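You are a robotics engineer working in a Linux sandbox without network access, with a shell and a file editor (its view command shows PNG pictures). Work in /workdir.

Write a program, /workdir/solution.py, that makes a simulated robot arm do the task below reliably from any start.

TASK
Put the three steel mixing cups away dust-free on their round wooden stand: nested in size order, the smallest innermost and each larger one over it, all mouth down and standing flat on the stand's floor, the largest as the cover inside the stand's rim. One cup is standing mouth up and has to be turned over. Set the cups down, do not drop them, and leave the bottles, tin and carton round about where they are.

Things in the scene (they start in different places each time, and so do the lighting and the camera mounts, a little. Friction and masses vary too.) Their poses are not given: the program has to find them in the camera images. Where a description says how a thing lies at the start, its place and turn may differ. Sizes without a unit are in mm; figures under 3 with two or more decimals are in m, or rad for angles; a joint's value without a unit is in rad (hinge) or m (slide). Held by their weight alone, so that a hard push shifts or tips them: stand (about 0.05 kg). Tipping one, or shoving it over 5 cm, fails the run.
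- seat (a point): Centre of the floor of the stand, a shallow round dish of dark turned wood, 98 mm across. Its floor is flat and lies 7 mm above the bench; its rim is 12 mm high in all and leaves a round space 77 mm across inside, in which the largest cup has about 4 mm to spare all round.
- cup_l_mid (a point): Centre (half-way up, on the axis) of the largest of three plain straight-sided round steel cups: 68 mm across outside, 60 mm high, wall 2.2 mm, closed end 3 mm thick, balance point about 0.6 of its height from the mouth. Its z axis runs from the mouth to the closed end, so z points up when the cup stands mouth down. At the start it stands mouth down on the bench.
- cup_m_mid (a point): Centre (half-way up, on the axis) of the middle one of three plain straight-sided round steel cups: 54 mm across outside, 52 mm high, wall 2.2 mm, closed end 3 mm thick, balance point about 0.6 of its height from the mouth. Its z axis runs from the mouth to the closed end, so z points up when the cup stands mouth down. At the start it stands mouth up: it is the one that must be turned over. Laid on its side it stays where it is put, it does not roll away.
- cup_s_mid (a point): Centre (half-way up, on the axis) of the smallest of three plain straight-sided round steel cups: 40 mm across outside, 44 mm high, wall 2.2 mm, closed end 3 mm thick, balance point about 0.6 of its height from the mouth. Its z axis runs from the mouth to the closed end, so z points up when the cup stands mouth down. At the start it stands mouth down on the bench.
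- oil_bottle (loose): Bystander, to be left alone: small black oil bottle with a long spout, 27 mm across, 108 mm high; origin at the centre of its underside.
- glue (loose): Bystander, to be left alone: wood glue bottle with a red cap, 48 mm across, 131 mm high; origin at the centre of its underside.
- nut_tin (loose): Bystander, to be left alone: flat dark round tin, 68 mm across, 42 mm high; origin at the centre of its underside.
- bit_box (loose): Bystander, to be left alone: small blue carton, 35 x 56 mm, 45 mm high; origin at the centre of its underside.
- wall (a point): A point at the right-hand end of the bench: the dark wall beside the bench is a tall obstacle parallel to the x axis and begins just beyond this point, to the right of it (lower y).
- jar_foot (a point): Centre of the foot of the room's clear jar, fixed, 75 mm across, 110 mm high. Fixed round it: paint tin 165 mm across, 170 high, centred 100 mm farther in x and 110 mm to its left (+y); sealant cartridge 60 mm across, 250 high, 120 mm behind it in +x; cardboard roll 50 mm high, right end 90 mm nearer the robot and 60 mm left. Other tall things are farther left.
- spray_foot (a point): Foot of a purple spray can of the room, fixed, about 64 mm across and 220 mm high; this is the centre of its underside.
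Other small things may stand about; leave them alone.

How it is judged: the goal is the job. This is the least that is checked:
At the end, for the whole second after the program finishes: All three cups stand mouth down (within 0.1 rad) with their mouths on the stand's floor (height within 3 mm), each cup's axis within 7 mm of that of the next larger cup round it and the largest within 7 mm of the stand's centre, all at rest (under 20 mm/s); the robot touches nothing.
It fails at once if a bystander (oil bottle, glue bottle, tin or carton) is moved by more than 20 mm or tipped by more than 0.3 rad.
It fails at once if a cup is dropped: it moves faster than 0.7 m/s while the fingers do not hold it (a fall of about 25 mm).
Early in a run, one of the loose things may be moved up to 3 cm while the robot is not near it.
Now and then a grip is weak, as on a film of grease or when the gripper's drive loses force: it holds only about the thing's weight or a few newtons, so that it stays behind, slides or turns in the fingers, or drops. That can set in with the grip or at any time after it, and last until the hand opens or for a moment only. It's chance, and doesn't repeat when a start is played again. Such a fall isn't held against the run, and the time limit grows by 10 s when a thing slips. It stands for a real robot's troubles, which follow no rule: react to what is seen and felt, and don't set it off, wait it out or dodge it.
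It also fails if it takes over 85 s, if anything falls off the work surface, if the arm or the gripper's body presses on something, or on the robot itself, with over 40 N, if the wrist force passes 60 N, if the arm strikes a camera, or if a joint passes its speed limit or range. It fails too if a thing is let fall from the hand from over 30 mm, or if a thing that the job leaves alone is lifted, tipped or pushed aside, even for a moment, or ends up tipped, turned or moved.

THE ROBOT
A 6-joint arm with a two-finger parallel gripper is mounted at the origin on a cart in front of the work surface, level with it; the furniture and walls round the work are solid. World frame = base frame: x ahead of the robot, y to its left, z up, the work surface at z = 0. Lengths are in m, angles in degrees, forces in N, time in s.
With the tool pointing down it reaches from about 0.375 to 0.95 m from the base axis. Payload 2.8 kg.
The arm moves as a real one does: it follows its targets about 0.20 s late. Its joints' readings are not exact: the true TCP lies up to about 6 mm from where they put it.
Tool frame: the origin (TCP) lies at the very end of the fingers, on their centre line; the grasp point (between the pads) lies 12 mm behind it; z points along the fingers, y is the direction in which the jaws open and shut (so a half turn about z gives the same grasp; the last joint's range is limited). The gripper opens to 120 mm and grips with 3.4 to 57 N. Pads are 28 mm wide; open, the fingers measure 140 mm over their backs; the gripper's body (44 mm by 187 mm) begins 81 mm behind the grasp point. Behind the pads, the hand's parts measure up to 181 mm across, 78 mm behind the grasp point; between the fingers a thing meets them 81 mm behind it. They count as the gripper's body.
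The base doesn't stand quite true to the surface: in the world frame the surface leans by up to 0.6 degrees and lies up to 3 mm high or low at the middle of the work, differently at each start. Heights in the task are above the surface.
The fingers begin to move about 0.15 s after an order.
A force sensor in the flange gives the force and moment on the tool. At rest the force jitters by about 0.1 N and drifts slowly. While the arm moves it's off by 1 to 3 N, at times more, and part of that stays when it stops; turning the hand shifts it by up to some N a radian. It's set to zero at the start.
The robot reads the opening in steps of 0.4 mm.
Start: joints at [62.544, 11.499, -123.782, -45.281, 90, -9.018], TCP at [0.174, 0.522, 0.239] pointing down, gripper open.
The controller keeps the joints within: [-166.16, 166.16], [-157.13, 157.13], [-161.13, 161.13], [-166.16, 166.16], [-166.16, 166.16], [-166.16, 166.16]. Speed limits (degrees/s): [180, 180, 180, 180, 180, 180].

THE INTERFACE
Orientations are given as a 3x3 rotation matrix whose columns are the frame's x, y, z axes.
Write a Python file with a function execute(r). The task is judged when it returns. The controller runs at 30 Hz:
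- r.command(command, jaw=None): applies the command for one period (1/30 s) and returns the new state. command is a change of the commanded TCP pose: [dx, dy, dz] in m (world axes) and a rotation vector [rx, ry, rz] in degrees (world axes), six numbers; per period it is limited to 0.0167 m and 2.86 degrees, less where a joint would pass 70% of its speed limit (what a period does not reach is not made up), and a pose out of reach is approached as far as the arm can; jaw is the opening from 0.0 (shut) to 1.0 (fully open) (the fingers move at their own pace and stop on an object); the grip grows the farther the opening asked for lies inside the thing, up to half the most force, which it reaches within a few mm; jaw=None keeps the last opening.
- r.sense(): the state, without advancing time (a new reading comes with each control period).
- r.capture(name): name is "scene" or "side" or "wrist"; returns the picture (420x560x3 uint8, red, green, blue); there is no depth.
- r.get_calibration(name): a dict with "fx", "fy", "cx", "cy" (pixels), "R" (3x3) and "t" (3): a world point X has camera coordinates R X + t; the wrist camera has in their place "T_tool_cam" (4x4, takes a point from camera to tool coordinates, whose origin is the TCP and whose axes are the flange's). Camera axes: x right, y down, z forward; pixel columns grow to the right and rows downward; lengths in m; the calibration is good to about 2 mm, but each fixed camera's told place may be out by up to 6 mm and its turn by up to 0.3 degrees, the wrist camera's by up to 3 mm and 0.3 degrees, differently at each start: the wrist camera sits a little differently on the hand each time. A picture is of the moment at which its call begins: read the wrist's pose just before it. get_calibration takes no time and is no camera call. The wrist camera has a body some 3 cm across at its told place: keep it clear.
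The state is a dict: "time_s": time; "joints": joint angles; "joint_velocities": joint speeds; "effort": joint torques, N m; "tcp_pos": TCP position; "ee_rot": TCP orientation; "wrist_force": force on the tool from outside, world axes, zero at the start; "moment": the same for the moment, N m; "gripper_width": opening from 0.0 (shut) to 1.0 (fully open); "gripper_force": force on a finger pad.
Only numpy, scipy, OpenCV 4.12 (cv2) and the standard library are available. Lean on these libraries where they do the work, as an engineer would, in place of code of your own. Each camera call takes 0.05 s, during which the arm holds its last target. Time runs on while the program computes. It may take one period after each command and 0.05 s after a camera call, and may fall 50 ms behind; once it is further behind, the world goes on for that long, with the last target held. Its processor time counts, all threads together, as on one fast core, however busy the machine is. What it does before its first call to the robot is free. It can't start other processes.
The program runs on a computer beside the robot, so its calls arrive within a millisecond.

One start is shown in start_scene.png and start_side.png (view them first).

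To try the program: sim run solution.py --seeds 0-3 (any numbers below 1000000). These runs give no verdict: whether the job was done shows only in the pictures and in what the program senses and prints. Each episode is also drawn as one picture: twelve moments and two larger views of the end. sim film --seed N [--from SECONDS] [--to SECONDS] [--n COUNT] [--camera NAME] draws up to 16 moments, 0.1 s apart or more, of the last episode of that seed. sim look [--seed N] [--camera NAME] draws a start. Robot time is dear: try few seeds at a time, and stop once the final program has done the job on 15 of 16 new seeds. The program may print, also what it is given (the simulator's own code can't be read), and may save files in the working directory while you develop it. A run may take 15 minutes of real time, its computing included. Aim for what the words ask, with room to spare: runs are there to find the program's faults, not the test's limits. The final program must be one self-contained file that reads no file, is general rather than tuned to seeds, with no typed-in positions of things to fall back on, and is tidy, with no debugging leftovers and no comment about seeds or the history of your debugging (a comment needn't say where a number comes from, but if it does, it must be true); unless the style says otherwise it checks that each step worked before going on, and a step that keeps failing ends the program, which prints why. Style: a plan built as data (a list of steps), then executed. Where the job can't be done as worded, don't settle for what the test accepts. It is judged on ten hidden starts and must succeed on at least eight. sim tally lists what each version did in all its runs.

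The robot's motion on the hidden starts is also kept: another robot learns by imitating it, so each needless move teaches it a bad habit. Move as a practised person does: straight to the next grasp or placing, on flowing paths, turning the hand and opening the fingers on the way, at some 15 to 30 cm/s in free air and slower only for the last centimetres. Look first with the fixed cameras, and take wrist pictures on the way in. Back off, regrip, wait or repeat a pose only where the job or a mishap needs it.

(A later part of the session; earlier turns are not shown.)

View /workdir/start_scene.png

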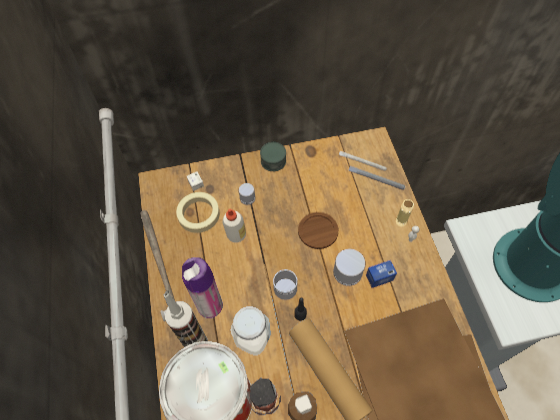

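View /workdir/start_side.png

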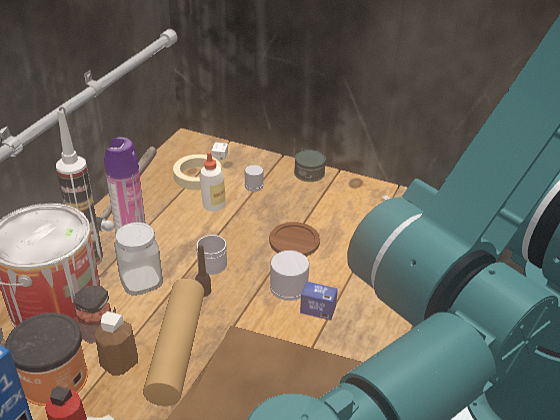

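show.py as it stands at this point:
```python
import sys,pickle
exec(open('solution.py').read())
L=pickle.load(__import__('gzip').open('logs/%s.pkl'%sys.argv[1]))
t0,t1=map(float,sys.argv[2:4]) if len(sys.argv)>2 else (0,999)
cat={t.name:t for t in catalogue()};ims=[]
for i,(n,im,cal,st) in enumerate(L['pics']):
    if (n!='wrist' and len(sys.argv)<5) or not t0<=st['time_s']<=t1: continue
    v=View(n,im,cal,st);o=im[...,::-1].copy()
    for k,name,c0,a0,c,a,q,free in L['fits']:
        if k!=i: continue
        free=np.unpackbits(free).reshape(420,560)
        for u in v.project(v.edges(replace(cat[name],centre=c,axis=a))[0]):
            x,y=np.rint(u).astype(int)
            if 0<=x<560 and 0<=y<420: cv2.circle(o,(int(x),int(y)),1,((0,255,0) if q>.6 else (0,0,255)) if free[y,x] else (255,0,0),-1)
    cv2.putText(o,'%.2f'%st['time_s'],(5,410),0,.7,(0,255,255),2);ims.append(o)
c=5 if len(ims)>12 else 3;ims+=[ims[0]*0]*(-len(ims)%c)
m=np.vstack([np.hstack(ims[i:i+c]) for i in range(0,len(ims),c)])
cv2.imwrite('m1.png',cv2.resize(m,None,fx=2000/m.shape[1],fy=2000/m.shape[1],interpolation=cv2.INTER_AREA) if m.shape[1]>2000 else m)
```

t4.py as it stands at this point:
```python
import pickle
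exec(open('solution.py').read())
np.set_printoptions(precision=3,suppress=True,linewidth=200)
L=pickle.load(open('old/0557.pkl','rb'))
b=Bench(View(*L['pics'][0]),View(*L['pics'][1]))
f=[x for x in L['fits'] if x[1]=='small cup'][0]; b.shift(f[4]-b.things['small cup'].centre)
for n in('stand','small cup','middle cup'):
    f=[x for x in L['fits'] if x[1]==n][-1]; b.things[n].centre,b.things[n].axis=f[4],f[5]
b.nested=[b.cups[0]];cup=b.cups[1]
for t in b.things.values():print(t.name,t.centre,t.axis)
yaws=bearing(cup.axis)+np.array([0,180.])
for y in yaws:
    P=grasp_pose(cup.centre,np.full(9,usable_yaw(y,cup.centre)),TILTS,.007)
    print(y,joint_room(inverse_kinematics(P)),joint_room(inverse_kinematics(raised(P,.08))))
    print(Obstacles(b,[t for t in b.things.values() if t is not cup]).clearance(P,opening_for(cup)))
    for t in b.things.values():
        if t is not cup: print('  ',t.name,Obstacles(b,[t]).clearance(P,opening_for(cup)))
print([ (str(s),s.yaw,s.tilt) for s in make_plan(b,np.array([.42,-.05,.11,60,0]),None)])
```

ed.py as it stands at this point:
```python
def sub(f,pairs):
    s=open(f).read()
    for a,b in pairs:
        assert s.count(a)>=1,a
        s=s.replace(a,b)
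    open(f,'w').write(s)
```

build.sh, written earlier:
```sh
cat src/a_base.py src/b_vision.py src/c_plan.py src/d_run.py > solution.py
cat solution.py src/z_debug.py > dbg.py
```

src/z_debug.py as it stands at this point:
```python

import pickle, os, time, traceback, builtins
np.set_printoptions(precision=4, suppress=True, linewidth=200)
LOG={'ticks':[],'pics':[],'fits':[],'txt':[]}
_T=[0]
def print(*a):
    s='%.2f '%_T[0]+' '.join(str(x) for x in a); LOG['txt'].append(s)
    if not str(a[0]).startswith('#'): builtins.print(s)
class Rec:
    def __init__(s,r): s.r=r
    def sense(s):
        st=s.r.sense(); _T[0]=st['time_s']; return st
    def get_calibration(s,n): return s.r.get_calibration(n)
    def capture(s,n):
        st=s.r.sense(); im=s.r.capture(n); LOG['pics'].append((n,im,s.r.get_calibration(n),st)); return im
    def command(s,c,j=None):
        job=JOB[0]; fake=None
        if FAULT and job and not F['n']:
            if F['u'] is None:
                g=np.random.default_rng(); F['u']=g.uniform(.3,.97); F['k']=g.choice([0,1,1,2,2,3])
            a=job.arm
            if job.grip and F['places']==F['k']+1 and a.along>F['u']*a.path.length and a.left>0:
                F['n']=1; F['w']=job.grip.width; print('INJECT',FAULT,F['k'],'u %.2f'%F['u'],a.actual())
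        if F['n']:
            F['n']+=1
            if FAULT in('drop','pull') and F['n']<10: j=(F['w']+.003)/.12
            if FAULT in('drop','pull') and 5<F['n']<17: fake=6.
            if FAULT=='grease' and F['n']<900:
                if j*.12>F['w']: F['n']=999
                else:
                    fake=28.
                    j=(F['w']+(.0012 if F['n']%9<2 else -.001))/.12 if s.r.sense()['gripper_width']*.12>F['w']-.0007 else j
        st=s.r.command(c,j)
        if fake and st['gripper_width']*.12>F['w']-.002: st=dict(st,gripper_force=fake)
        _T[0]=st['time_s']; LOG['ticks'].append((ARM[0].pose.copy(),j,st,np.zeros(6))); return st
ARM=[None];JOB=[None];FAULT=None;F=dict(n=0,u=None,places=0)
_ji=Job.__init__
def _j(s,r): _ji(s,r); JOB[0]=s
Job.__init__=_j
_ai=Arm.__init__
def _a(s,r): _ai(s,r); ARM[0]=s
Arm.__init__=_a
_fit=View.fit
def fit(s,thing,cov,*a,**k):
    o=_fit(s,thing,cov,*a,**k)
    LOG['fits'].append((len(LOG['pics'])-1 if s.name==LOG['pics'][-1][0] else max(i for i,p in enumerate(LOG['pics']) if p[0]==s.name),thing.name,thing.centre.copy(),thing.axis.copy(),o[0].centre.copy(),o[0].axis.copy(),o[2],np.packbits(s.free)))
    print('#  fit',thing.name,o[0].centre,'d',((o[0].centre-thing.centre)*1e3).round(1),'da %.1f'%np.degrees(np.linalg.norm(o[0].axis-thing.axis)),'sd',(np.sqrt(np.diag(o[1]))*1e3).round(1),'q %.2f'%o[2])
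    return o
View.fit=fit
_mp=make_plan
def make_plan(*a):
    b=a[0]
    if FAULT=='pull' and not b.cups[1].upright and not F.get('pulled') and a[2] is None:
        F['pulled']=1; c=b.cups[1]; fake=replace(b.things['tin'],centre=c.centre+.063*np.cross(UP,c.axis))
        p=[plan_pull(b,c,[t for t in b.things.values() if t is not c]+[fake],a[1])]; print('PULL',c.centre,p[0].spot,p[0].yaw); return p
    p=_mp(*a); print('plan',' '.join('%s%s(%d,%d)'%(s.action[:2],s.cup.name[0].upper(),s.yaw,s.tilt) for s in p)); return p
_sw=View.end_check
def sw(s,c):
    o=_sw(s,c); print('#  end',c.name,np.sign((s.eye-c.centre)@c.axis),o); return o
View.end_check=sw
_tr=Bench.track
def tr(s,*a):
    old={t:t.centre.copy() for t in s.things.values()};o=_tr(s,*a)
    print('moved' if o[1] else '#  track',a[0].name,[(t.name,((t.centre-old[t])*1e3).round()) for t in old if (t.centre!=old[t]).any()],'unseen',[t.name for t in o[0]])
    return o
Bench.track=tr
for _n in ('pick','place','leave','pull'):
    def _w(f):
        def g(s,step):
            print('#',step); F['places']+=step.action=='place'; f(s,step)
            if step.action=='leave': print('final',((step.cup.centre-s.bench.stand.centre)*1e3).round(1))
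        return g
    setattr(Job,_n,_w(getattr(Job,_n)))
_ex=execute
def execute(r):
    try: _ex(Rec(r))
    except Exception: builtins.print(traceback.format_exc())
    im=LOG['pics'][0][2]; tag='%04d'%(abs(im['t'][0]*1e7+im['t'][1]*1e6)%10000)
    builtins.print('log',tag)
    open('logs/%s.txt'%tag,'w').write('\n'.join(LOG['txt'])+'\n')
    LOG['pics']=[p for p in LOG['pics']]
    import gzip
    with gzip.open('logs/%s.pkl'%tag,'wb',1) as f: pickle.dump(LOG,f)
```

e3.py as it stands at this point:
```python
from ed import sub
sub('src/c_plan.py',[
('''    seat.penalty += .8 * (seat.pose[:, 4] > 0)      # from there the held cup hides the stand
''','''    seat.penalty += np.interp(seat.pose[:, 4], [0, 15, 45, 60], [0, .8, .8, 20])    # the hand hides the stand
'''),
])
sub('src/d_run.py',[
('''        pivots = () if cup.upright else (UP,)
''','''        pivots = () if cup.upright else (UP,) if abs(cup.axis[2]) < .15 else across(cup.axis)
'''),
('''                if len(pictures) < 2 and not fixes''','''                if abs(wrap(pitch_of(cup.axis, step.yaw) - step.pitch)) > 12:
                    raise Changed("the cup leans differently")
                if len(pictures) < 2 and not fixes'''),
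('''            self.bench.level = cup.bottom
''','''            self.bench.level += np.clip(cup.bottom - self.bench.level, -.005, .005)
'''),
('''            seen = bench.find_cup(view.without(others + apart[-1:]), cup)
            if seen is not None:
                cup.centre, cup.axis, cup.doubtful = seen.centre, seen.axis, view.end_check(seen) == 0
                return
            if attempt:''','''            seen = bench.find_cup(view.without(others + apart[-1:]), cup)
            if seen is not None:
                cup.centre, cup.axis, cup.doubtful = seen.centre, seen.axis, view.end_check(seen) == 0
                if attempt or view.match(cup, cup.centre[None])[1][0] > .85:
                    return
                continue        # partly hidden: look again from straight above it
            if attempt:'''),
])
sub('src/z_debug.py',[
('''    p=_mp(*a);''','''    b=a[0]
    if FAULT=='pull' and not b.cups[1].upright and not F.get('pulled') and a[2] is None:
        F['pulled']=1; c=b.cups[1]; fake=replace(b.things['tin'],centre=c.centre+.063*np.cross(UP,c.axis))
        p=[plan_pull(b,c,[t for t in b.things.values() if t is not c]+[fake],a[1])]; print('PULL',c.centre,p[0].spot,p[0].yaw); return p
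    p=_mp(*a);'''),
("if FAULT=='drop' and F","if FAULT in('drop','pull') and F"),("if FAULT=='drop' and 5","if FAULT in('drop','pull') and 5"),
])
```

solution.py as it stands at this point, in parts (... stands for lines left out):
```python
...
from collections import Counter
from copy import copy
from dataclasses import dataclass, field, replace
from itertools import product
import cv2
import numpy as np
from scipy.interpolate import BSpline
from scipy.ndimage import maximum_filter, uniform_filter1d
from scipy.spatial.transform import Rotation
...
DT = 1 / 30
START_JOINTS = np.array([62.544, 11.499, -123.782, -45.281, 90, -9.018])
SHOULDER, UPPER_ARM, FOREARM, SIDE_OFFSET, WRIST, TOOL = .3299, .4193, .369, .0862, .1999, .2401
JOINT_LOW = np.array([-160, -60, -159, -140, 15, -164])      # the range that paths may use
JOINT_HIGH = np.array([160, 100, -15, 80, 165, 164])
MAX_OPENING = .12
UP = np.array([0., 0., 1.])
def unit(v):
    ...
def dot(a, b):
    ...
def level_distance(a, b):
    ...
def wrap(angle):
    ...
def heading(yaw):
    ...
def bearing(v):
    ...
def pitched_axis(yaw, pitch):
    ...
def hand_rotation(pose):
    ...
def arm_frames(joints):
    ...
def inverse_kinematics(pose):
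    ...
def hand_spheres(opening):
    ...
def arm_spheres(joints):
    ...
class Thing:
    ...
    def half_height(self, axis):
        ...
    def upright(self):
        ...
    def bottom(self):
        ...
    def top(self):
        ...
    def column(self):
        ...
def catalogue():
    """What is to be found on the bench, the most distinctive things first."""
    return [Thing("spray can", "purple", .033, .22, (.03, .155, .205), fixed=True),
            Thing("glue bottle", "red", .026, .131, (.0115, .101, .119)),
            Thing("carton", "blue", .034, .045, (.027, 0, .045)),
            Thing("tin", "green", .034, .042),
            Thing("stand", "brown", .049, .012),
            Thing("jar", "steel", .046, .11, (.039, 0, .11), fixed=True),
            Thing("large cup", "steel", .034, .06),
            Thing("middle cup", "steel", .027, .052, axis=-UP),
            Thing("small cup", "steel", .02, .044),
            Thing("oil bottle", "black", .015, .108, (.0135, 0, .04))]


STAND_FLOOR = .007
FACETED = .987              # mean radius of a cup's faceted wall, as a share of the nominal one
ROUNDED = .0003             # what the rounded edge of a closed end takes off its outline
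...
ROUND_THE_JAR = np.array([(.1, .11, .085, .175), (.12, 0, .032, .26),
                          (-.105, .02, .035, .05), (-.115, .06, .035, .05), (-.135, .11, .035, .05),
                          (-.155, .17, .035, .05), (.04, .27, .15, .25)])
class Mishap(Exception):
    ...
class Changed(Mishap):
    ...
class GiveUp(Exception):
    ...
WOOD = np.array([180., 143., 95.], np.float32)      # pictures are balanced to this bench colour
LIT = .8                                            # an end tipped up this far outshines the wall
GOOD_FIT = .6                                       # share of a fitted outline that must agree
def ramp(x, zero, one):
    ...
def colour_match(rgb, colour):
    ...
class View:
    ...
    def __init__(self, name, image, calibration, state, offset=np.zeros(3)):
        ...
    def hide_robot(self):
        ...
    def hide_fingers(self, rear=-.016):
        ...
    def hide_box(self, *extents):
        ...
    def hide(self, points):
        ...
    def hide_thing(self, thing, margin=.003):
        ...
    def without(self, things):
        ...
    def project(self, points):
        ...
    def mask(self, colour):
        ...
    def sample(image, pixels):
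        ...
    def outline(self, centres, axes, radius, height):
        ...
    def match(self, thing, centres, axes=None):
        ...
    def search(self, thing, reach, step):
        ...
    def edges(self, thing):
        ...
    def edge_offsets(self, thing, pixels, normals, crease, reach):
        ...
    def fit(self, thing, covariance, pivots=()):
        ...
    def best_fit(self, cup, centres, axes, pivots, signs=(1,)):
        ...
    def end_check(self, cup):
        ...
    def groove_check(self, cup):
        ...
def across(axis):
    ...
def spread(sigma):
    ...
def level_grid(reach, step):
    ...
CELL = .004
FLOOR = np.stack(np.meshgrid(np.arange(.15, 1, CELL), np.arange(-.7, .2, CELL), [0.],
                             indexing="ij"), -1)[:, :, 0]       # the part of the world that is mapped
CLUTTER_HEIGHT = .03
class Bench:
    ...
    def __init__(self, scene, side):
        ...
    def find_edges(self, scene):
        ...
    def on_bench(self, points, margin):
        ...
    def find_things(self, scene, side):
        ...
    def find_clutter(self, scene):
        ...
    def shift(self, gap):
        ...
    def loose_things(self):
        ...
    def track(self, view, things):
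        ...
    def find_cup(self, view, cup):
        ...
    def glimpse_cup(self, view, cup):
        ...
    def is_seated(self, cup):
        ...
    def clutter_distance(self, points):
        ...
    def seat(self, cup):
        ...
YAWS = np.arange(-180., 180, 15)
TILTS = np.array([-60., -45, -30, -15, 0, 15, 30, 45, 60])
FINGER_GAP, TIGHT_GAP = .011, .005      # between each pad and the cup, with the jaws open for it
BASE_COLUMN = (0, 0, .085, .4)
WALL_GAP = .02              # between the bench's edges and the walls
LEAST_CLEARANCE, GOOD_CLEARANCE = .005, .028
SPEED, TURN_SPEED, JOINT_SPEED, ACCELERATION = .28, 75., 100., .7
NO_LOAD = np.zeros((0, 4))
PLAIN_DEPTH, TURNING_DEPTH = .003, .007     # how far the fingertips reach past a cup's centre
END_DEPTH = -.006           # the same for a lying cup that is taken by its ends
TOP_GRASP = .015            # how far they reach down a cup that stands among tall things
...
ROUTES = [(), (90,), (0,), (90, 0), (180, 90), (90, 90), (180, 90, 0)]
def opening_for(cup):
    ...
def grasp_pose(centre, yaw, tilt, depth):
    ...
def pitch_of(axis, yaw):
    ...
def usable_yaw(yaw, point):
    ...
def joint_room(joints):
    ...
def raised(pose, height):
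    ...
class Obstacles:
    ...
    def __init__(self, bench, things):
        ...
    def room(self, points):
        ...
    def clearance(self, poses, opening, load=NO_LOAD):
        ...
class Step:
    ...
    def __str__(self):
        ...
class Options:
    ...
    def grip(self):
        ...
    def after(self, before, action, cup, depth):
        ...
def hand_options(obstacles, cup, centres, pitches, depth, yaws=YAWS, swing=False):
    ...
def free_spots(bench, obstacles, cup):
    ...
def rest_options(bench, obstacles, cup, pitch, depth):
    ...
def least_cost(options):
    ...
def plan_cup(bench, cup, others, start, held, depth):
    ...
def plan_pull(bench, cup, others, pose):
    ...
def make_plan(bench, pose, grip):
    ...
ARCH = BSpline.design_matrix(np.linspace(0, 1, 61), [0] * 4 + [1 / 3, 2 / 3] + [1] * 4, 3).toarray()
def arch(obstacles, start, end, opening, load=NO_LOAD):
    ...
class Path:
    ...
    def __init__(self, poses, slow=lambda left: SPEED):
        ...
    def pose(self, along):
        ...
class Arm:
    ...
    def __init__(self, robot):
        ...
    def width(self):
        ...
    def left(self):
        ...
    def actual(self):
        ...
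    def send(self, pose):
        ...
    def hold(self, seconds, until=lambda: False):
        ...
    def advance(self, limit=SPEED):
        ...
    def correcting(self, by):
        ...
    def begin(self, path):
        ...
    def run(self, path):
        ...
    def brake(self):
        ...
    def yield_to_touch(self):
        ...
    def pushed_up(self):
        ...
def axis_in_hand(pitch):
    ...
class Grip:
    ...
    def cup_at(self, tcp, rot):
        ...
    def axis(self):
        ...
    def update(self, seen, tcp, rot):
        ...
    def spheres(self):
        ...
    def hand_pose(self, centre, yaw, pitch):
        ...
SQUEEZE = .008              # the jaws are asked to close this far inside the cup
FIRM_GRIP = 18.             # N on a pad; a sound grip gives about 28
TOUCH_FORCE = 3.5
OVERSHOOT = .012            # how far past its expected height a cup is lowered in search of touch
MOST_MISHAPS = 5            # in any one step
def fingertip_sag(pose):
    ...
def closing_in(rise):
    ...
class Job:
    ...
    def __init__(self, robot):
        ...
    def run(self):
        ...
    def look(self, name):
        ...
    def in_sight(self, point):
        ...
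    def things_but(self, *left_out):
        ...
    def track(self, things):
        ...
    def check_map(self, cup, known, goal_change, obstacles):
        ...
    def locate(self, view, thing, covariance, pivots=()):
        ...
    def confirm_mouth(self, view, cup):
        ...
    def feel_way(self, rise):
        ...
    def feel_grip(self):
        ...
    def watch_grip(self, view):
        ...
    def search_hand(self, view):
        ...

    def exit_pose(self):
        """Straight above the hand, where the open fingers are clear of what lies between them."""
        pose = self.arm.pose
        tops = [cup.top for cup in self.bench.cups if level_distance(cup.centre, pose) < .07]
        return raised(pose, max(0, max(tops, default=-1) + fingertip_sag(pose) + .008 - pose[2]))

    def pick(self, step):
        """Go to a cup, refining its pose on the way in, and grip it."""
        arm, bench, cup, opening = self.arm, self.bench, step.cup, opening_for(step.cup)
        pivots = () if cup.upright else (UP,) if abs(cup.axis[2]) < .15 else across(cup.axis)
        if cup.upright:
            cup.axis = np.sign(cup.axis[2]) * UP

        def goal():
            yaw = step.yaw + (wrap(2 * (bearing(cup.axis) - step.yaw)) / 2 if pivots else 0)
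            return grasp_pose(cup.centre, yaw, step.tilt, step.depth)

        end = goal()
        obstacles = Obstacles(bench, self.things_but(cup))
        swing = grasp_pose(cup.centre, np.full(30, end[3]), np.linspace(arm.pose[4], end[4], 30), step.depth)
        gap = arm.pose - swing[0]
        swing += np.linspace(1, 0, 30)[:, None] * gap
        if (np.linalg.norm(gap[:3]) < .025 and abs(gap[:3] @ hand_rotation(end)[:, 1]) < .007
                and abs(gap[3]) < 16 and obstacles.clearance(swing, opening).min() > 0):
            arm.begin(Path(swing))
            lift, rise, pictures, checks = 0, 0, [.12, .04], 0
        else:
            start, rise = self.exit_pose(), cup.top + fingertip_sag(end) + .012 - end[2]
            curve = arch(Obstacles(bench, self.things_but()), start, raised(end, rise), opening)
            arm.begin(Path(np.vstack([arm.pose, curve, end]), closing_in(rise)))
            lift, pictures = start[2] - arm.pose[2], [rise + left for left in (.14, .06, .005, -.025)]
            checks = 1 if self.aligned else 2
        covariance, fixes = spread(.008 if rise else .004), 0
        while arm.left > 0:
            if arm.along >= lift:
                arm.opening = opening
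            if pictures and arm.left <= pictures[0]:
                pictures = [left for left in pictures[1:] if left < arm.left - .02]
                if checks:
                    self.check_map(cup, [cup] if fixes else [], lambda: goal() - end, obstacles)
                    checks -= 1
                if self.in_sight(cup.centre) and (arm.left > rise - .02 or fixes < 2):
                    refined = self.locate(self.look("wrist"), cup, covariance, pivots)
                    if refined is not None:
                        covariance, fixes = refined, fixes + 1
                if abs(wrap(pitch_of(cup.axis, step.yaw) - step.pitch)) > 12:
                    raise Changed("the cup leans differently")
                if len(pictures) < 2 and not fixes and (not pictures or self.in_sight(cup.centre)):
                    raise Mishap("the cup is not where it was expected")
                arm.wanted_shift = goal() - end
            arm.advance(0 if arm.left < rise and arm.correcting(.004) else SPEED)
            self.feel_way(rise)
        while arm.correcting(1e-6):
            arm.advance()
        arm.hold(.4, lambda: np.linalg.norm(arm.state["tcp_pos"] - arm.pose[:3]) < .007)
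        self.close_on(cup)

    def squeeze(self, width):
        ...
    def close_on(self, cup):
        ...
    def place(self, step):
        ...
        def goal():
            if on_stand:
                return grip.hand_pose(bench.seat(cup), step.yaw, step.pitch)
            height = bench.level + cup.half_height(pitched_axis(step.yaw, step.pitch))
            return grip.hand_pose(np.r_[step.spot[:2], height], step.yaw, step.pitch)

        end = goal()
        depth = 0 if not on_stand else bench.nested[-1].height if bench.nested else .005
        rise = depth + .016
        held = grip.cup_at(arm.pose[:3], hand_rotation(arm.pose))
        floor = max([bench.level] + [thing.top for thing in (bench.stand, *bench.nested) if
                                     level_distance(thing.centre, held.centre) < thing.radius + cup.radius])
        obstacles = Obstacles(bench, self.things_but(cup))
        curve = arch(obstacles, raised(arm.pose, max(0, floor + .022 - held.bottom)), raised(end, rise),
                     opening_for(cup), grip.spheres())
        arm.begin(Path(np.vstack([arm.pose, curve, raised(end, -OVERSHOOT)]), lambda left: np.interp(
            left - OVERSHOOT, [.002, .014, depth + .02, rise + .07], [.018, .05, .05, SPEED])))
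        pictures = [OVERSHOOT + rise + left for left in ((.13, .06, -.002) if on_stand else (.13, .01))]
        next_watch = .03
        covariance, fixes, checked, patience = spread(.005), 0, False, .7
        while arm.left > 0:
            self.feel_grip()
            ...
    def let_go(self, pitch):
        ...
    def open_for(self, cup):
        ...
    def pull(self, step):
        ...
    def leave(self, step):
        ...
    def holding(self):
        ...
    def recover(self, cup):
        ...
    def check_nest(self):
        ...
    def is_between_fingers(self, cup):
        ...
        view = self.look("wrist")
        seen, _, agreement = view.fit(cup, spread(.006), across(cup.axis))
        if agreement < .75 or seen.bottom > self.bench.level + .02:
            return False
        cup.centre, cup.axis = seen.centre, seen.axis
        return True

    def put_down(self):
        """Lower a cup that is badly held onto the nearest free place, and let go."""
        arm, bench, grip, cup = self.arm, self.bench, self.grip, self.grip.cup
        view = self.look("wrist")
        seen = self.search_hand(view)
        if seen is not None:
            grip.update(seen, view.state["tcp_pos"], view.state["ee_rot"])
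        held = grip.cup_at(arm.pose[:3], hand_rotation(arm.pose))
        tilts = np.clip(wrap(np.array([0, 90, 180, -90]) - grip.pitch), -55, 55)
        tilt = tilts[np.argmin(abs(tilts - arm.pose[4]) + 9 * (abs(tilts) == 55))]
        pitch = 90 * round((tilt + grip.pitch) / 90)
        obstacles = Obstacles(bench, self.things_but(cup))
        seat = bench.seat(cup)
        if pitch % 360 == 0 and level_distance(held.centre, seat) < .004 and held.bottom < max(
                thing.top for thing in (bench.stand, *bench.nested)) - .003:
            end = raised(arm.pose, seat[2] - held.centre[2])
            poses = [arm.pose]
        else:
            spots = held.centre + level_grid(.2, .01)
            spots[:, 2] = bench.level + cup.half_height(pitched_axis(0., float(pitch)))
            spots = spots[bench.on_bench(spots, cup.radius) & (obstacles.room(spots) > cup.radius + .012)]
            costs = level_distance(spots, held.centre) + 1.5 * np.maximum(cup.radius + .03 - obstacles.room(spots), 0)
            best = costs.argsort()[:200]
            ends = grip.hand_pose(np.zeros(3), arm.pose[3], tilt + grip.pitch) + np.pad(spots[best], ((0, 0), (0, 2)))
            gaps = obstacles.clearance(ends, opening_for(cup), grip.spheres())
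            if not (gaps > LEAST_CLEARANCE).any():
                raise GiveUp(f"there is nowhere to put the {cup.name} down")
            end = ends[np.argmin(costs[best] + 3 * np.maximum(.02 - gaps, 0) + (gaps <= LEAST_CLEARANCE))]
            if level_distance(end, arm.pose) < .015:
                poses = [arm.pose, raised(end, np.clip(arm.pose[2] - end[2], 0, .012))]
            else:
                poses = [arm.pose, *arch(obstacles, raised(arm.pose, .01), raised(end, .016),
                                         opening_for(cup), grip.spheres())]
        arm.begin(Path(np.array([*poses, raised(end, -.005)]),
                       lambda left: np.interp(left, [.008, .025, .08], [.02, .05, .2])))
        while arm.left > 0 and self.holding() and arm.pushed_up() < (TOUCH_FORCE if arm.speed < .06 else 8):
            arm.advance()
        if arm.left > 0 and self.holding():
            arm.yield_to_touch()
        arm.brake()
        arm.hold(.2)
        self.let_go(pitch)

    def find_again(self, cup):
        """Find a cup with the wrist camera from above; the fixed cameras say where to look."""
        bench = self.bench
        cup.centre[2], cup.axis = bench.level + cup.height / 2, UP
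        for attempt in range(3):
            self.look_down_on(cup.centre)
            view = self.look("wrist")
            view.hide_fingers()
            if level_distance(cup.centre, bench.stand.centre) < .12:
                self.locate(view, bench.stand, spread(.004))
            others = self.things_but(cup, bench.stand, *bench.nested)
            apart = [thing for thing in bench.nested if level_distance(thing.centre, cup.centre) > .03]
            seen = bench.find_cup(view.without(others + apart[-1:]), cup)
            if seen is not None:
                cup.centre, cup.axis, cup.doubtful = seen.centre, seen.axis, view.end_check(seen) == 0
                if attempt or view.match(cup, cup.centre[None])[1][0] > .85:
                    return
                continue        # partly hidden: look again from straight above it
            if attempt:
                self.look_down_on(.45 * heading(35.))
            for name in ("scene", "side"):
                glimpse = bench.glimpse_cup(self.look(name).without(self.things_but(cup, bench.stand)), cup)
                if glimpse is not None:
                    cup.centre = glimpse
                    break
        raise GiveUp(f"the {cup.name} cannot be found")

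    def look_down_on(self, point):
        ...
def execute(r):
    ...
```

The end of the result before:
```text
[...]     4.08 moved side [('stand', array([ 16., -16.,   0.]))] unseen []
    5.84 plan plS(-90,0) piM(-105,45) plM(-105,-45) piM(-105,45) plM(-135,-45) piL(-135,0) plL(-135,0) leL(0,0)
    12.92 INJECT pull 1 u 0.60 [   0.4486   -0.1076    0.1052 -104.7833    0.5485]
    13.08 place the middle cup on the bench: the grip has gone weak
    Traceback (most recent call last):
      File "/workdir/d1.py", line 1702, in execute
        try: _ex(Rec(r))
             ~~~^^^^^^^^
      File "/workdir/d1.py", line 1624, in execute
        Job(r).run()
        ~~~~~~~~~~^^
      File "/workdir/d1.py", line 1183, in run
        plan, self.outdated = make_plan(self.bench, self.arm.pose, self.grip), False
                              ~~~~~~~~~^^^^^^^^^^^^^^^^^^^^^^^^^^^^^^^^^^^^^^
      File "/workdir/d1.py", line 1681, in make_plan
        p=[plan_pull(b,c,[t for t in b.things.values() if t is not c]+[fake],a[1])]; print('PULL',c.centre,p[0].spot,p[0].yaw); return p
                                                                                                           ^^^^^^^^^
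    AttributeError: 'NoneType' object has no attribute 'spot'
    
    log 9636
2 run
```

```bash
cd /workdir && python3 show.py 9636 13 99; cat > t4.py <<'E'
import pickle,gzip
exec(open('solution.py').read())
np.set_printoptions(precision=3,suppress=True,linewidth=200)
L=pickle.load(gzip.open('logs/9636.pkl'))
b=Bench(View(*L['pics'][0]),View(*L['pics'][1]))
f=[x for x in L['fits'] if x[1]=='small cup'][0]; b.shift(f[4]-b.things['small cup'].centre)
for n in('stand','small cup','middle cup'):
    f=[x for x in L['fits'] if x[1]==n][-1]; b.things[n].centre,b.things[n].axis=f[4],f[5]
b.nested=[b.cups[0]];cup=b.cups[1]
for t in b.things.values():print(t.name,t.centre,t.axis)
print([ (str(s),s.yaw,s.tilt) for s in make_plan(b,np.array([.42,-.05,.11,-100,0]),None)])
E
python3 t4.py
```

View /workdir/m1.png

```text
spray can [ 0.743 -0.076  0.108] [0. 0. 1.]
glue bottle [ 0.662 -0.266  0.064] [0. 0. 1.]
carton [ 0.384 -0.109  0.021] [0. 0. 1.]
tin [ 0.518 -0.438  0.019] [0. 0. 1.]
stand [ 0.531 -0.105  0.002] [0. 0. 1.]
jar [0.663 0.023 0.053] [0. 0. 1.]
large cup [ 0.43  -0.309  0.028] [0. 0. 1.]
middle cup [ 0.39  -0.038  0.029] [ 0.688  0.717 -0.114]
small cup [ 0.536 -0.112  0.06 ] [-0.005  0.005  1.   ]
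oil bottle [ 0.567 -0.004  0.052] [0. 0. 1.]
[('pick the middle cup', np.float64(-133.79879258279027), np.float64(45.0)), ('place the middle cup on the stand', np.float64(-135.0), np.float64(-45.0)), ('pick the large cup', np.float64(-135.0), np.float64(0.0)), ('place the large cup on the stand', np.float64(-135.0), np.float64(0.0)), ('leave the large cup', 0.0, 0.0)]
```

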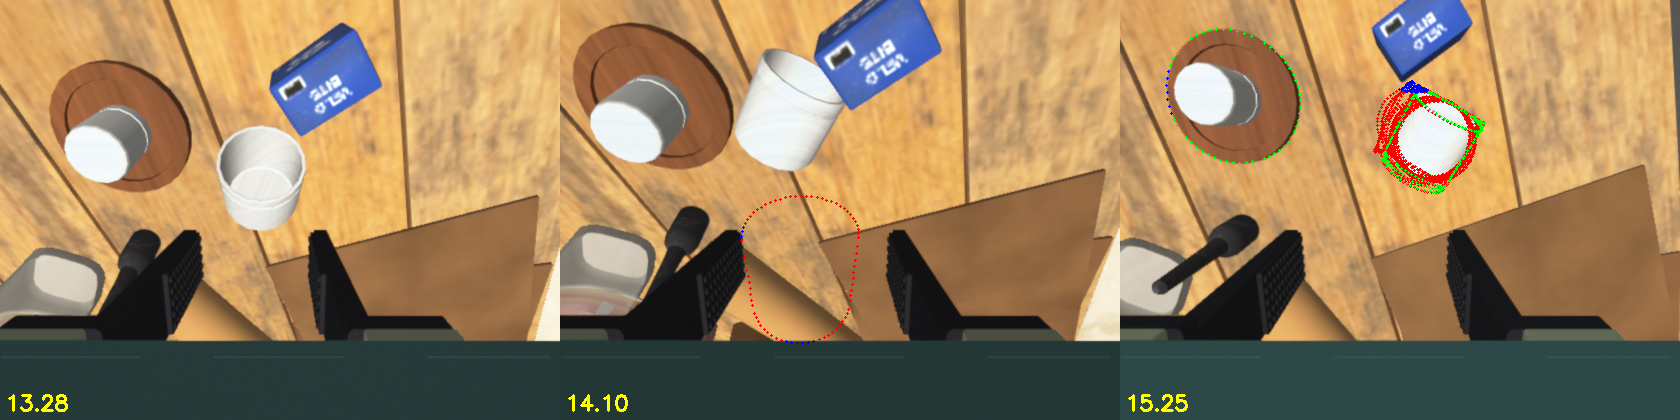

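```bash
cd /workdir && sed "s/F=dict(n=0,u=None,places=0)/F=dict(n=0,u=.6,k=19,places=0)/;s/FAULT=None/FAULT='pull'/;s/F\['places'\]+=step.action=='place'; f(s,step)/F['places']+=step.action=='place'; f(s,step); s.outdated|=step.action=='place'/" dbg.py > d1.py; sim run d1.py --seeds 27 | grep -v drawn; sed -n '/PULL/,+25p' logs/9636.txt; python3 show.py 9636 14 26
```

```text
seed 27: ran (38.48 s, 1.57 s of it while the program computed)
  peaks (forces smoothed over 0.04 s; joint_speed as a share of its limit): {'wrist_N': 29.07, 'joint_speed': 0.44}
  printed:
    0.05 plan piS(-75,0) plS(-90,0) piM(-105,45) plM(-105,-45) piM(-105,45) plM(-120,-45) piL(-135,0) plL(-135,0) leL(0,0)
    4.10 moved side [('stand', array([ 16., -16.,   0.]))] unseen []
    5.87 plan plS(-90,0) piM(-105,45) plM(-105,-45) piM(-105,45) plM(-135,-45) piL(-135,0) plL(-135,0) leL(0,0)
    8.86 plan piM(-105,45) plM(-105,-45) piM(-105,45) plM(-135,-45) piL(-135,0) plL(-135,0) leL(0,0)
    11.81 place the middle cup on the bench: the grip has gone weak
    13.26 plan piM(-105,45) plM(-105,-45) piM(-105,45) plM(-135,-45) piL(-135,0) plL(-135,0) leL(0,0)
    17.32 PULL [ 0.5141 -0.2239  0.0254] [ 0.5541 -0.2439  0.0254] -15.000000000000028
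    21.38 plan piM(-104,45) plM(-135,-45) piL(-135,0) plL(-135,0) leL(0,0)
    28.83 plan piL(-135,0) plL(-135,0) leL(0,0)
    35.72 plan leL(0,0)
    36.55 final [-0.7  0.3 31. ]
    log 9636
1 run
17.32 PULL [ 0.5141 -0.2239  0.0254] [ 0.5541 -0.2439  0.0254] -15.000000000000028
17.32 # pull the middle cup
21.38 #  fit middle cup [ 0.5513 -0.2453  0.0244] d [-2.7 -1.4 -1. ] da 0.6 sd [0.3 0.3 0.5] q 0.88
21.38 plan piM(-104,45) plM(-135,-45) piL(-135,0) plL(-135,0) leL(0,0)
21.38 # pick the middle cup
22.70 #  track scene [] unseen ['tin', 'large cup', 'middle cup']
22.75 #  track side [] unseen ['large cup']
22.80 #  fit middle cup [ 0.5503 -0.246   0.0263] d [-1.  -0.6  1.9] da 0.4 sd [0.3 0.1 0.8] q 0.99
23.15 #  fit middle cup [ 0.5502 -0.2456  0.0271] d [-0.1  0.4  0.8] da 0.1 sd [0.2 0.1 0.7] q 0.97
23.47 #  fit middle cup [ 0.5498 -0.2456  0.0263] d [-0.4  0.  -0.8] da 0.0 sd [0.2 0.2 0.7] q 0.91
24.58 # place the middle cup on the stand
24.88 #  fit middle cup [ 0.5496 -0.2445  0.0309] d [-0.9  1.   0.2] da 0.8 sd [0.2 0.2 0.4] q 0.93
25.57 #  fit middle cup [ 0.5501 -0.2108  0.107 ] d [-0.   0.1  0.5] da 0.3 sd [0.2 0.1 0.4] q 0.88
26.05 #  fit middle cup [ 0.5407 -0.1666  0.1079] d [-0.4 -0.1  0.9] da 0.8 sd [0.2 0.2 0.4] q 0.80
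26.05 #  fit stand [ 0.53   -0.1008  0.0033] d [-0.1  2.8 -1.9] da 0.0 sd [0.4 1.7 3.4] q 0.73
26.10 #  track scene [] unseen ['tin', 'large cup']
26.15 #  track side [] unseen []
26.47 #  fit middle cup [ 0.5405 -0.1364  0.1088] d [ 1.3  0.8 -1.9] da 2.2 sd [0.4 0.3 0.4] q 0.82
26.47 #  fit stand [ 0.531  -0.1001  0.0034] d [1.  0.7 0.2] da 0.0 sd [0.3 0.6 1.3] q 1.00
27.05 #  fit middle cup [ 0.5339 -0.1027  0.0967] d [ 0.2  0.2 -0.4] da 1.5 sd [0.6 0.4 0.2] q 0.78
27.05 #  fit stand [ 0.5327 -0.0991  0.0035] d [1.7 0.9 0.1] da 0.0 sd [0.3 0.3 0.6] q 1.00
28.83 plan piL(-135,0) plL(-135,0) leL(0,0)
28.83 # pick the large cup
29.90 #  track scene [] unseen ['large cup']
29.95 #  track side [] unseen []
30.30 #  fit large cup [ 0.4286 -0.3032  0.0268] d [-1.   5.5 -1.5] da 0.0 sd [0.1 0.1 0.4] q 0.89
```

```bash
cd /workdir && t(){ sed "s/F=dict(n=0,u=None,places=0)/F=dict(n=0,u=$1,k=$2,places=0)/" drop.py > d1.py; sim run d1.py --seeds $3 | grep -v drawn; }; t .74 2 28; t .72 3 29; t .66 2 30
```

```text
seed 28: ran (39.11 s, 1.48 s of it while the program computed)
  peaks (forces smoothed over 0.04 s; joint_speed as a share of its limit): {'wrist_N': 13.74, 'joint_speed': 0.48}
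  printed:
    0.05 plan piS(105,0) plS(105,0) piM(89,60) plM(60,-30) piM(60,45) plM(0,-45) piL(0,0) plL(0,0) leL(0,0)
    4.11 moved side [('stand', array([-20.,  -4.,   0.]))] unseen ['small cup']
    5.83 plan plS(105,0) piM(90,45) plM(75,-45) piM(75,45) plM(45,-45) piL(30,0) plL(30,0) leL(0,0)
    18.77 INJECT drop 2 u 0.74 [  0.4505  -0.2727   0.1015  51.884  -19.1264]
    18.95 place the middle cup on the stand: the grip has gone weak
    22.76 plan piM(16,30) plM(29,-60) piL(30,0) plL(30,0) leL(0,0)
    37.23 final [ 0.1 -0.7 31.4]
    log 2194
1 run
seed 29: ran (31.2 s, 0.85 s of it while the program computed)
  peaks (forces smoothed over 0.04 s; joint_speed as a share of its limit): {'wrist_N': 24.15, 'joint_speed': 0.44}
  printed:
    0.05 plan piS(45,0) plS(75,0) piM(105,-30) plM(29,60) piM(29,-45) plM(60,45) piL(60,0) plL(60,0) leL(0,0)
    3.93 moved scene [('stand', array([28., -6.,  0.]))] unseen ['tin', 'small cup']
    5.73 plan plS(89,0) piM(120,-30) plM(44,60) piM(44,-45) plM(44,45) piL(30,0) plL(29,0) leL(0,0)
    26.44 INJECT drop 3 u 0.72 [ 0.5034 -0.1739  0.1163 30.1665  0.1376]
    26.61 place the large cup on the stand: the grip has gone weak
    28.81 plan leL(0,0)
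    29.49 final [ 0.4 -0.4 33.9]
    log 4477
1 run
seed 30: ran (27.68 s, 1.25 s of it while the program computed)
  peaks (forces smoothed over 0.04 s; joint_speed as a share of its limit): {'wrist_N': 20.86, 'joint_speed': 0.4}
  printed:
    0.05 plan piS(74,0) plS(75,0) piM(45,45) plM(75,-45) piM(75,45) plM(45,-45) piL(44,0) plL(75,0) leL(0,0)
    3.61 moved side [('small cup', array([-16.,  20.,   0.]))] unseen []
    3.61 pick the small cup: something has been moved into the way
    3.89 plan piS(104,0) plS(90,0) piM(45,45) plM(75,-45) piM(75,45) plM(45,-45) piL(44,0) plL(75,0) leL(0,0)
    19.93 INJECT drop 2 u 0.66 [  0.5552  -0.3496   0.0975  55.3433 -15.1857]
    20.10 place the middle cup on the stand: the grip has gone weak
    25.92 Stopped: there is no room to bring the small cup to the stand
    log 5195
1 run
```

```bash
cd /workdir && sed -n '/INJECT/,$p' logs/5195.txt | awk '!/fit/ || $NF>0.6'; python3 show.py 5195 19.5 99; cp m1.png m2.png; python3 show.py 4477 25.5 99
```

View /workdir/m2.png

View /workdir/m1.png

```text
19.93 INJECT drop 2 u 0.66 [  0.5552  -0.3496   0.0975  55.3433 -15.1857]
20.10 place the middle cup on the stand: the grip has gone weak
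24.75 #  fit stand [ 0.5821 -0.394  -0.0017] d [-2.   0.2  3.3] da 0.0 sd [0.3 0.3 0.8] q 0.98
24.75 #  fit middle cup [ 0.4758 -0.3906  0.0205] d [ 1.  -0.6  0.7] da 0.2 sd [0.2 0.2 0.8] q 1.00
24.75 #  fit middle cup [ 0.4758 -0.3906  0.0205] d [ 0. -0.  0.] da 0.0 sd [0.2 0.2 0.8] q 1.00
24.75 #  end middle cup 1.0 1.0
24.75 #  fit middle cup [ 0.4758 -0.3905  0.0181] d [ 1.  -0.5 -1.7] da 0.9 sd [0.2 0.2 0.8] q 1.00
24.75 #  fit middle cup [ 0.4758 -0.3905  0.018 ] d [-0.   0.  -0.1] da 0.0 sd [0.2 0.2 0.8] q 1.00
24.75 #  fit middle cup [ 0.4758 -0.3906  0.0206] d [-0.  -0.1  0.1] da 0.0 sd [0.1 0.1 0.8] q 1.00
24.75 #  end middle cup 1.0 1.0
25.92 #  fit stand [ 0.5808 -0.3947 -0.0005] d [-1.4 -0.7  1.2] da 0.0 sd [0.2 0.2 0.6] q 0.97
25.92 #  fit small cup [ 0.4999 -0.4442  0.0135] d [ 1.4 -1.7 -0.3] da 7.1 sd [0.5 0.3 1.7] q 0.83
25.92 #  fit small cup [ 0.5002 -0.4441  0.0146] d [0.4 0.1 1.1] da 0.7 sd [0.5 0.2 1.6] q 0.81
25.92 #  end small cup 1.0 -1.0
25.92 #  fit small cup [ 0.4994 -0.4439  0.0126] d [ 0.9 -1.5 -1.1] da 8.0 sd [0.7 0.3 2.2] q 0.98
25.92 #  fit small cup [ 0.4994 -0.4439  0.0125] d [-0.  -0.  -0.1] da 0.0 sd [0.7 0.3 2. ] q 0.98
25.92 #  end small cup -1.0 1.0
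25.92 #  end small cup -1.0 1.0
25.92 Stopped: there is no room to bring the small cup to the stand
```

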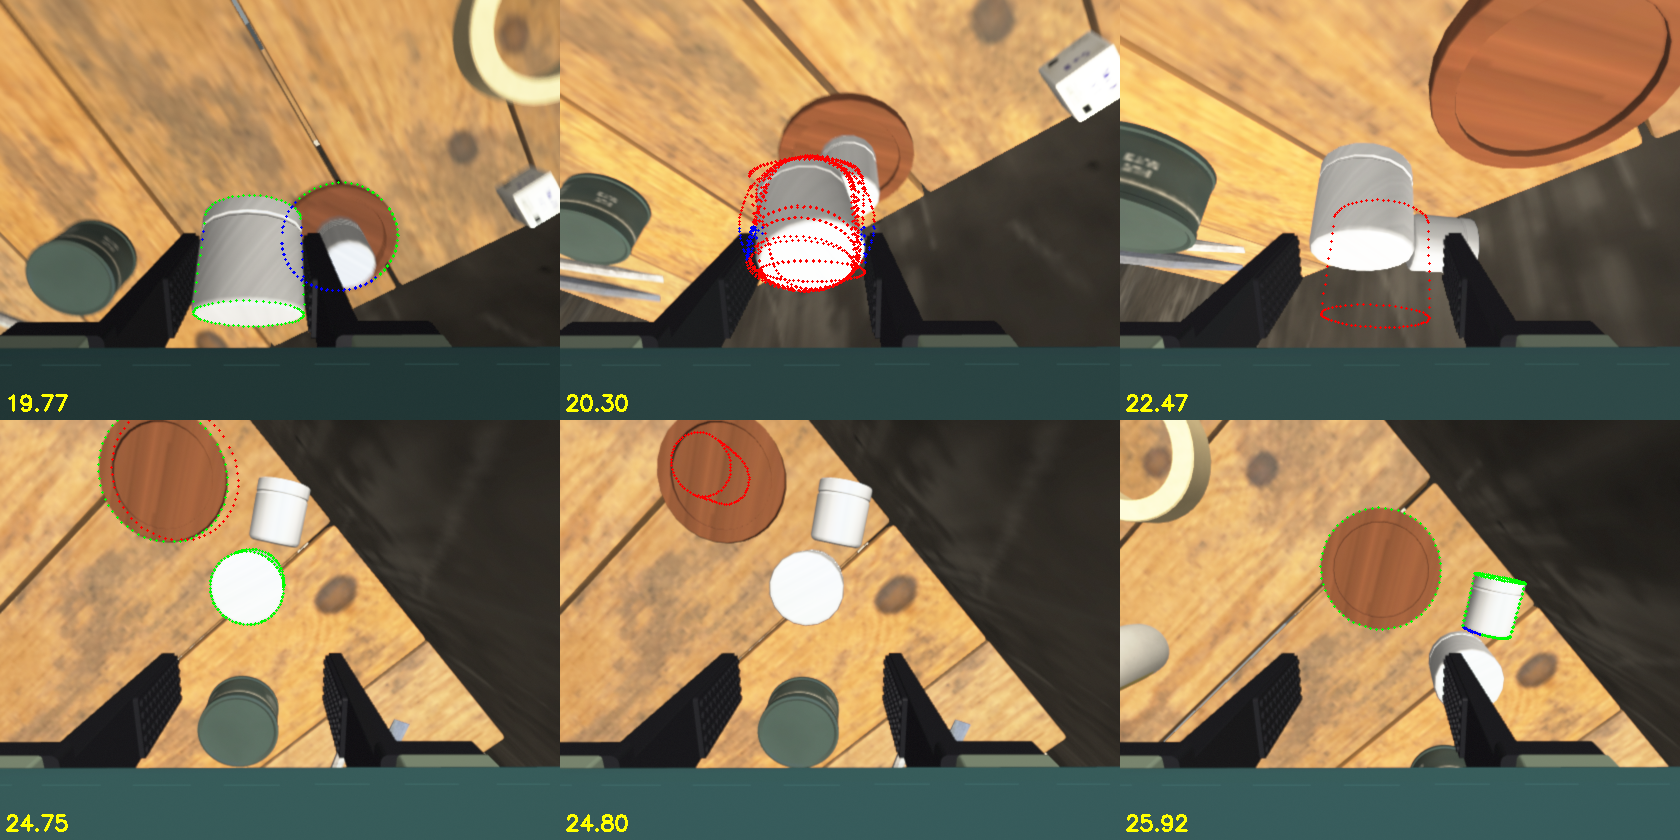

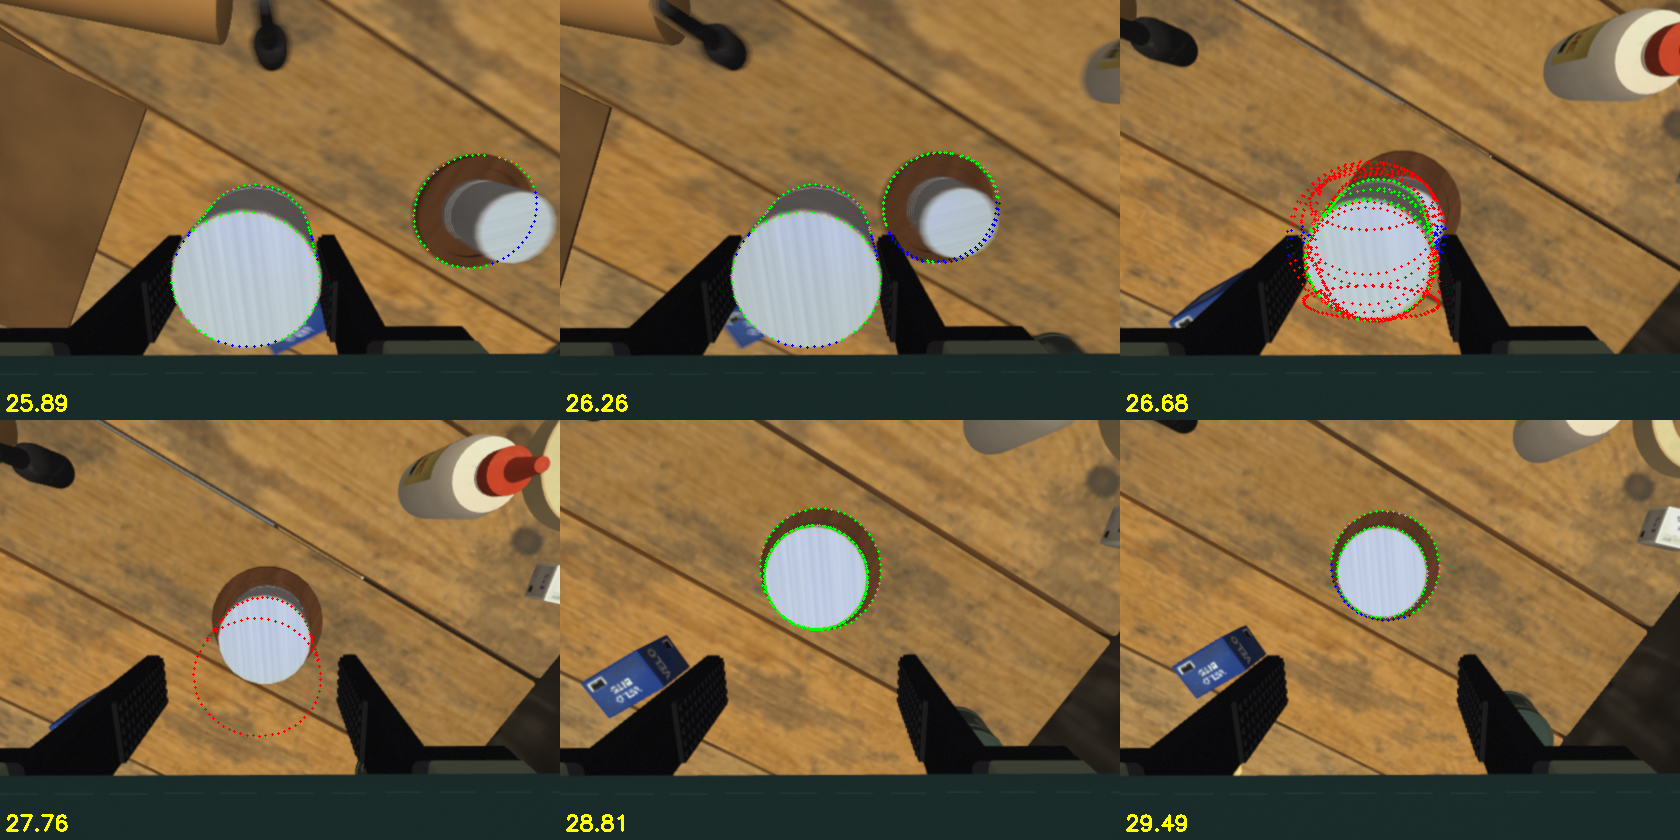

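```bash
cd /workdir && cat > e4.py <<'E'
from ed import sub
import re
s=open('src/d_run.py').read()
a=s.index('    def put_down(self):'); b=s.index('    def find_again(')
s=s[:a]+'''    def put_down(self):
        """Lower a cup that is badly held onto the nearest free place, and let go."""
        arm, bench, grip, cup = self.arm, self.bench, self.grip, self.grip.cup
        view = self.look("wrist")
        seen, unsure = self.search_hand(view), 0
        if seen is not None:
            grip.update(seen, view.state["tcp_pos"], view.state["ee_rot"])
        elif self.held_cup().bottom > bench.level + cup.height / 2:
            unsure = cup.height / 2         # it may hang this much lower
            grip.centre = grip.centre - unsure * UP @ view.state["ee_rot"]
        held, seat = self.held_cup(), bench.seat(cup)
        tilts = np.clip(wrap(np.array([0, 90, 180, -90]) - grip.pitch), -55, 55)
        tilt = tilts[np.argmin(abs(tilts - arm.pose[4]) + 9 * (abs(tilts) == 55))]
        pitch = 90 * round((tilt + grip.pitch) / 90)
        poses = [arm.pose]
        if pitch % 360 == 0 and level_distance(held.centre, seat) < .004 and (
                held.bottom < self.top_under(held) - .003):
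            end = raised(arm.pose, seat[2] - held.centre[2])
        else:
            obstacles = Obstacles(bench, self.things_but(cup))
            end = self.landing(obstacles, tilt, pitch)
            if level_distance(end, arm.pose) < .015:
                poses.append(raised(end, np.clip(arm.pose[2] - end[2], 0, .012)))
            else:
                poses.extend(arch(obstacles, self.lifted_pose(.012), raised(end, .016),
                                  opening_for(cup), grip.spheres()))
        arm.begin(Path(np.array([*poses, raised(end, -.005 - unsure)]), lambda left: np.interp(
            left, [.008, .02, unsure + .025, unsure + .08], [.02, .04, .04, .2])))
        while arm.left > 0 and self.holding() and arm.pushed_up() < (TOUCH_FORCE if arm.speed < .06 else 8):
            arm.advance()
        if arm.left > 0 and self.holding():
            arm.yield_to_touch()
        arm.brake()
        arm.hold(.2)
        self.let_go(pitch)

    def landing(self, obstacles, tilt, pitch):
        """A hand pose that rests the held cup on the bench nearby, with room round it if possible."""
        bench, grip, held = self.bench, self.grip, self.held_cup()
        spots = held.centre + level_grid(.2, .01)
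        spots[:, 2] = bench.level + held.half_height(pitched_axis(0., float(pitch)))
        room = obstacles.room(spots) - held.radius
        costs = level_distance(spots, held.centre) + 1.5 * np.maximum(.03 - room, 0)
        order = costs.argsort()
        order = order[(bench.on_bench(spots, held.radius + .02) & (room > .012))[order]][:200]
        ends = np.tile(grip.hand_pose(np.zeros(3), self.arm.pose[3], tilt + grip.pitch), (len(order), 1))
        ends[:, :3] += spots[order]
        gaps = obstacles.clearance(ends, opening_for(held), grip.spheres())
        if not (gaps > LEAST_CLEARANCE).any():
            raise GiveUp(f"there is nowhere to put the {held.name} down")
        return ends[np.argmin(costs[order] + 3 * np.maximum(.02 - gaps, 0) + (gaps <= LEAST_CLEARANCE))]

'''+s[b:]
open('src/d_run.py','w').write(s)
sub('src/d_run.py',[
('''        held = grip.cup_at(arm.pose[:3], hand_rotation(arm.pose))
        floor = max([bench.level] + [thing.top for thing in (bench.stand, *bench.nested) if
                                     level_distance(thing.centre, held.centre) < thing.radius + cup.radius])
        obstacles = Obstacles(bench, self.things_but(cup))
        curve = arch(obstacles, raised(arm.pose, max(0, floor + .022 - held.bottom)), raised(end, rise),
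                     opening_for(cup), grip.spheres())
''','''        obstacles = Obstacles(bench, self.things_but(cup))
        curve = arch(obstacles, self.lifted_pose(.022), raised(end, rise), opening_for(cup), grip.spheres())
'''),
('''    def pick(self, step):''','''    def held_cup(self):
        return self.grip.cup_at(self.arm.pose[:3], hand_rotation(self.arm.pose))

    def top_under(self, held):
        """Height of whatever is under the held cup."""
        return max([self.bench.level] + [
            thing.top for thing in self.things_but(self.grip.cup) if not thing.marked
            and level_distance(thing.centre, held.centre) < thing.radius + held.radius])

    def lifted_pose(self, gap):
        """Straight above the hand, where the held cup is this far clear of what is under it."""
        held = self.held_cup()
        return raised(self.arm.pose, max(0, self.top_under(held) + gap - held.bottom))

    def pick(self, step):'''),
('''thing.top for thing in self.things_but(self.grip.cup) if not thing.marked
            and level''','''thing.top for thing in (self.bench.stand, *self.bench.nested)
            if level'''),
('Height of whatever is under the held cup.','Height of the bench, stand or nest under the held cup.'),
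])
E
python3 e4.py && sh build.sh; python3 -m pyflakes solution.py 2>&1 | head; awk 'length>110{print FILENAME": "FNR": "length}' src/[a-d]*.py; t(){ sed "s/F=dict(n=0,u=None,places=0)/F=dict(n=0,u=$1,k=$2,places=0)/" drop.py > d1.py; sim run d1.py --seeds $3 | grep -v drawn; }; t .66 2 30
```

```text
src/c_plan.py: 184: 112
src/d_run.py: 214: 112
src/d_run.py: 419: 112
seed 30: ran (46.95 s, 1.23 s of it while the program computed)
  peaks (forces smoothed over 0.04 s; joint_speed as a share of its limit): {'wrist_N': 11.65, 'joint_speed': 0.55}
  printed:
    0.05 plan piS(74,0) plS(75,0) piM(45,45) plM(75,-45) piM(75,45) plM(45,-45) piL(44,0) plL(75,0) leL(0,0)
    3.34 moved side [('small cup', array([-16.,  20.,   0.]))] unseen []
    3.34 pick the small cup: something has been moved into the way
    3.62 plan piS(104,0) plS(90,0) piM(45,45) plM(75,-45) piM(75,45) plM(45,-45) piL(44,0) plL(75,0) leL(0,0)
    19.56 INJECT drop 2 u 0.66 [  0.5551  -0.3495   0.0976  55.3597 -15.1777]
    19.73 place the middle cup on the stand: the grip has gone weak
    23.88 plan piM(-30,-45) plM(-105,45) piM(-105,-45) plM(-135,45) piL(-135,0) plL(-120,0) leL(0,0)
    44.99 final [ 1.4 -3.2 31.1]
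    log 5195
1 run
```

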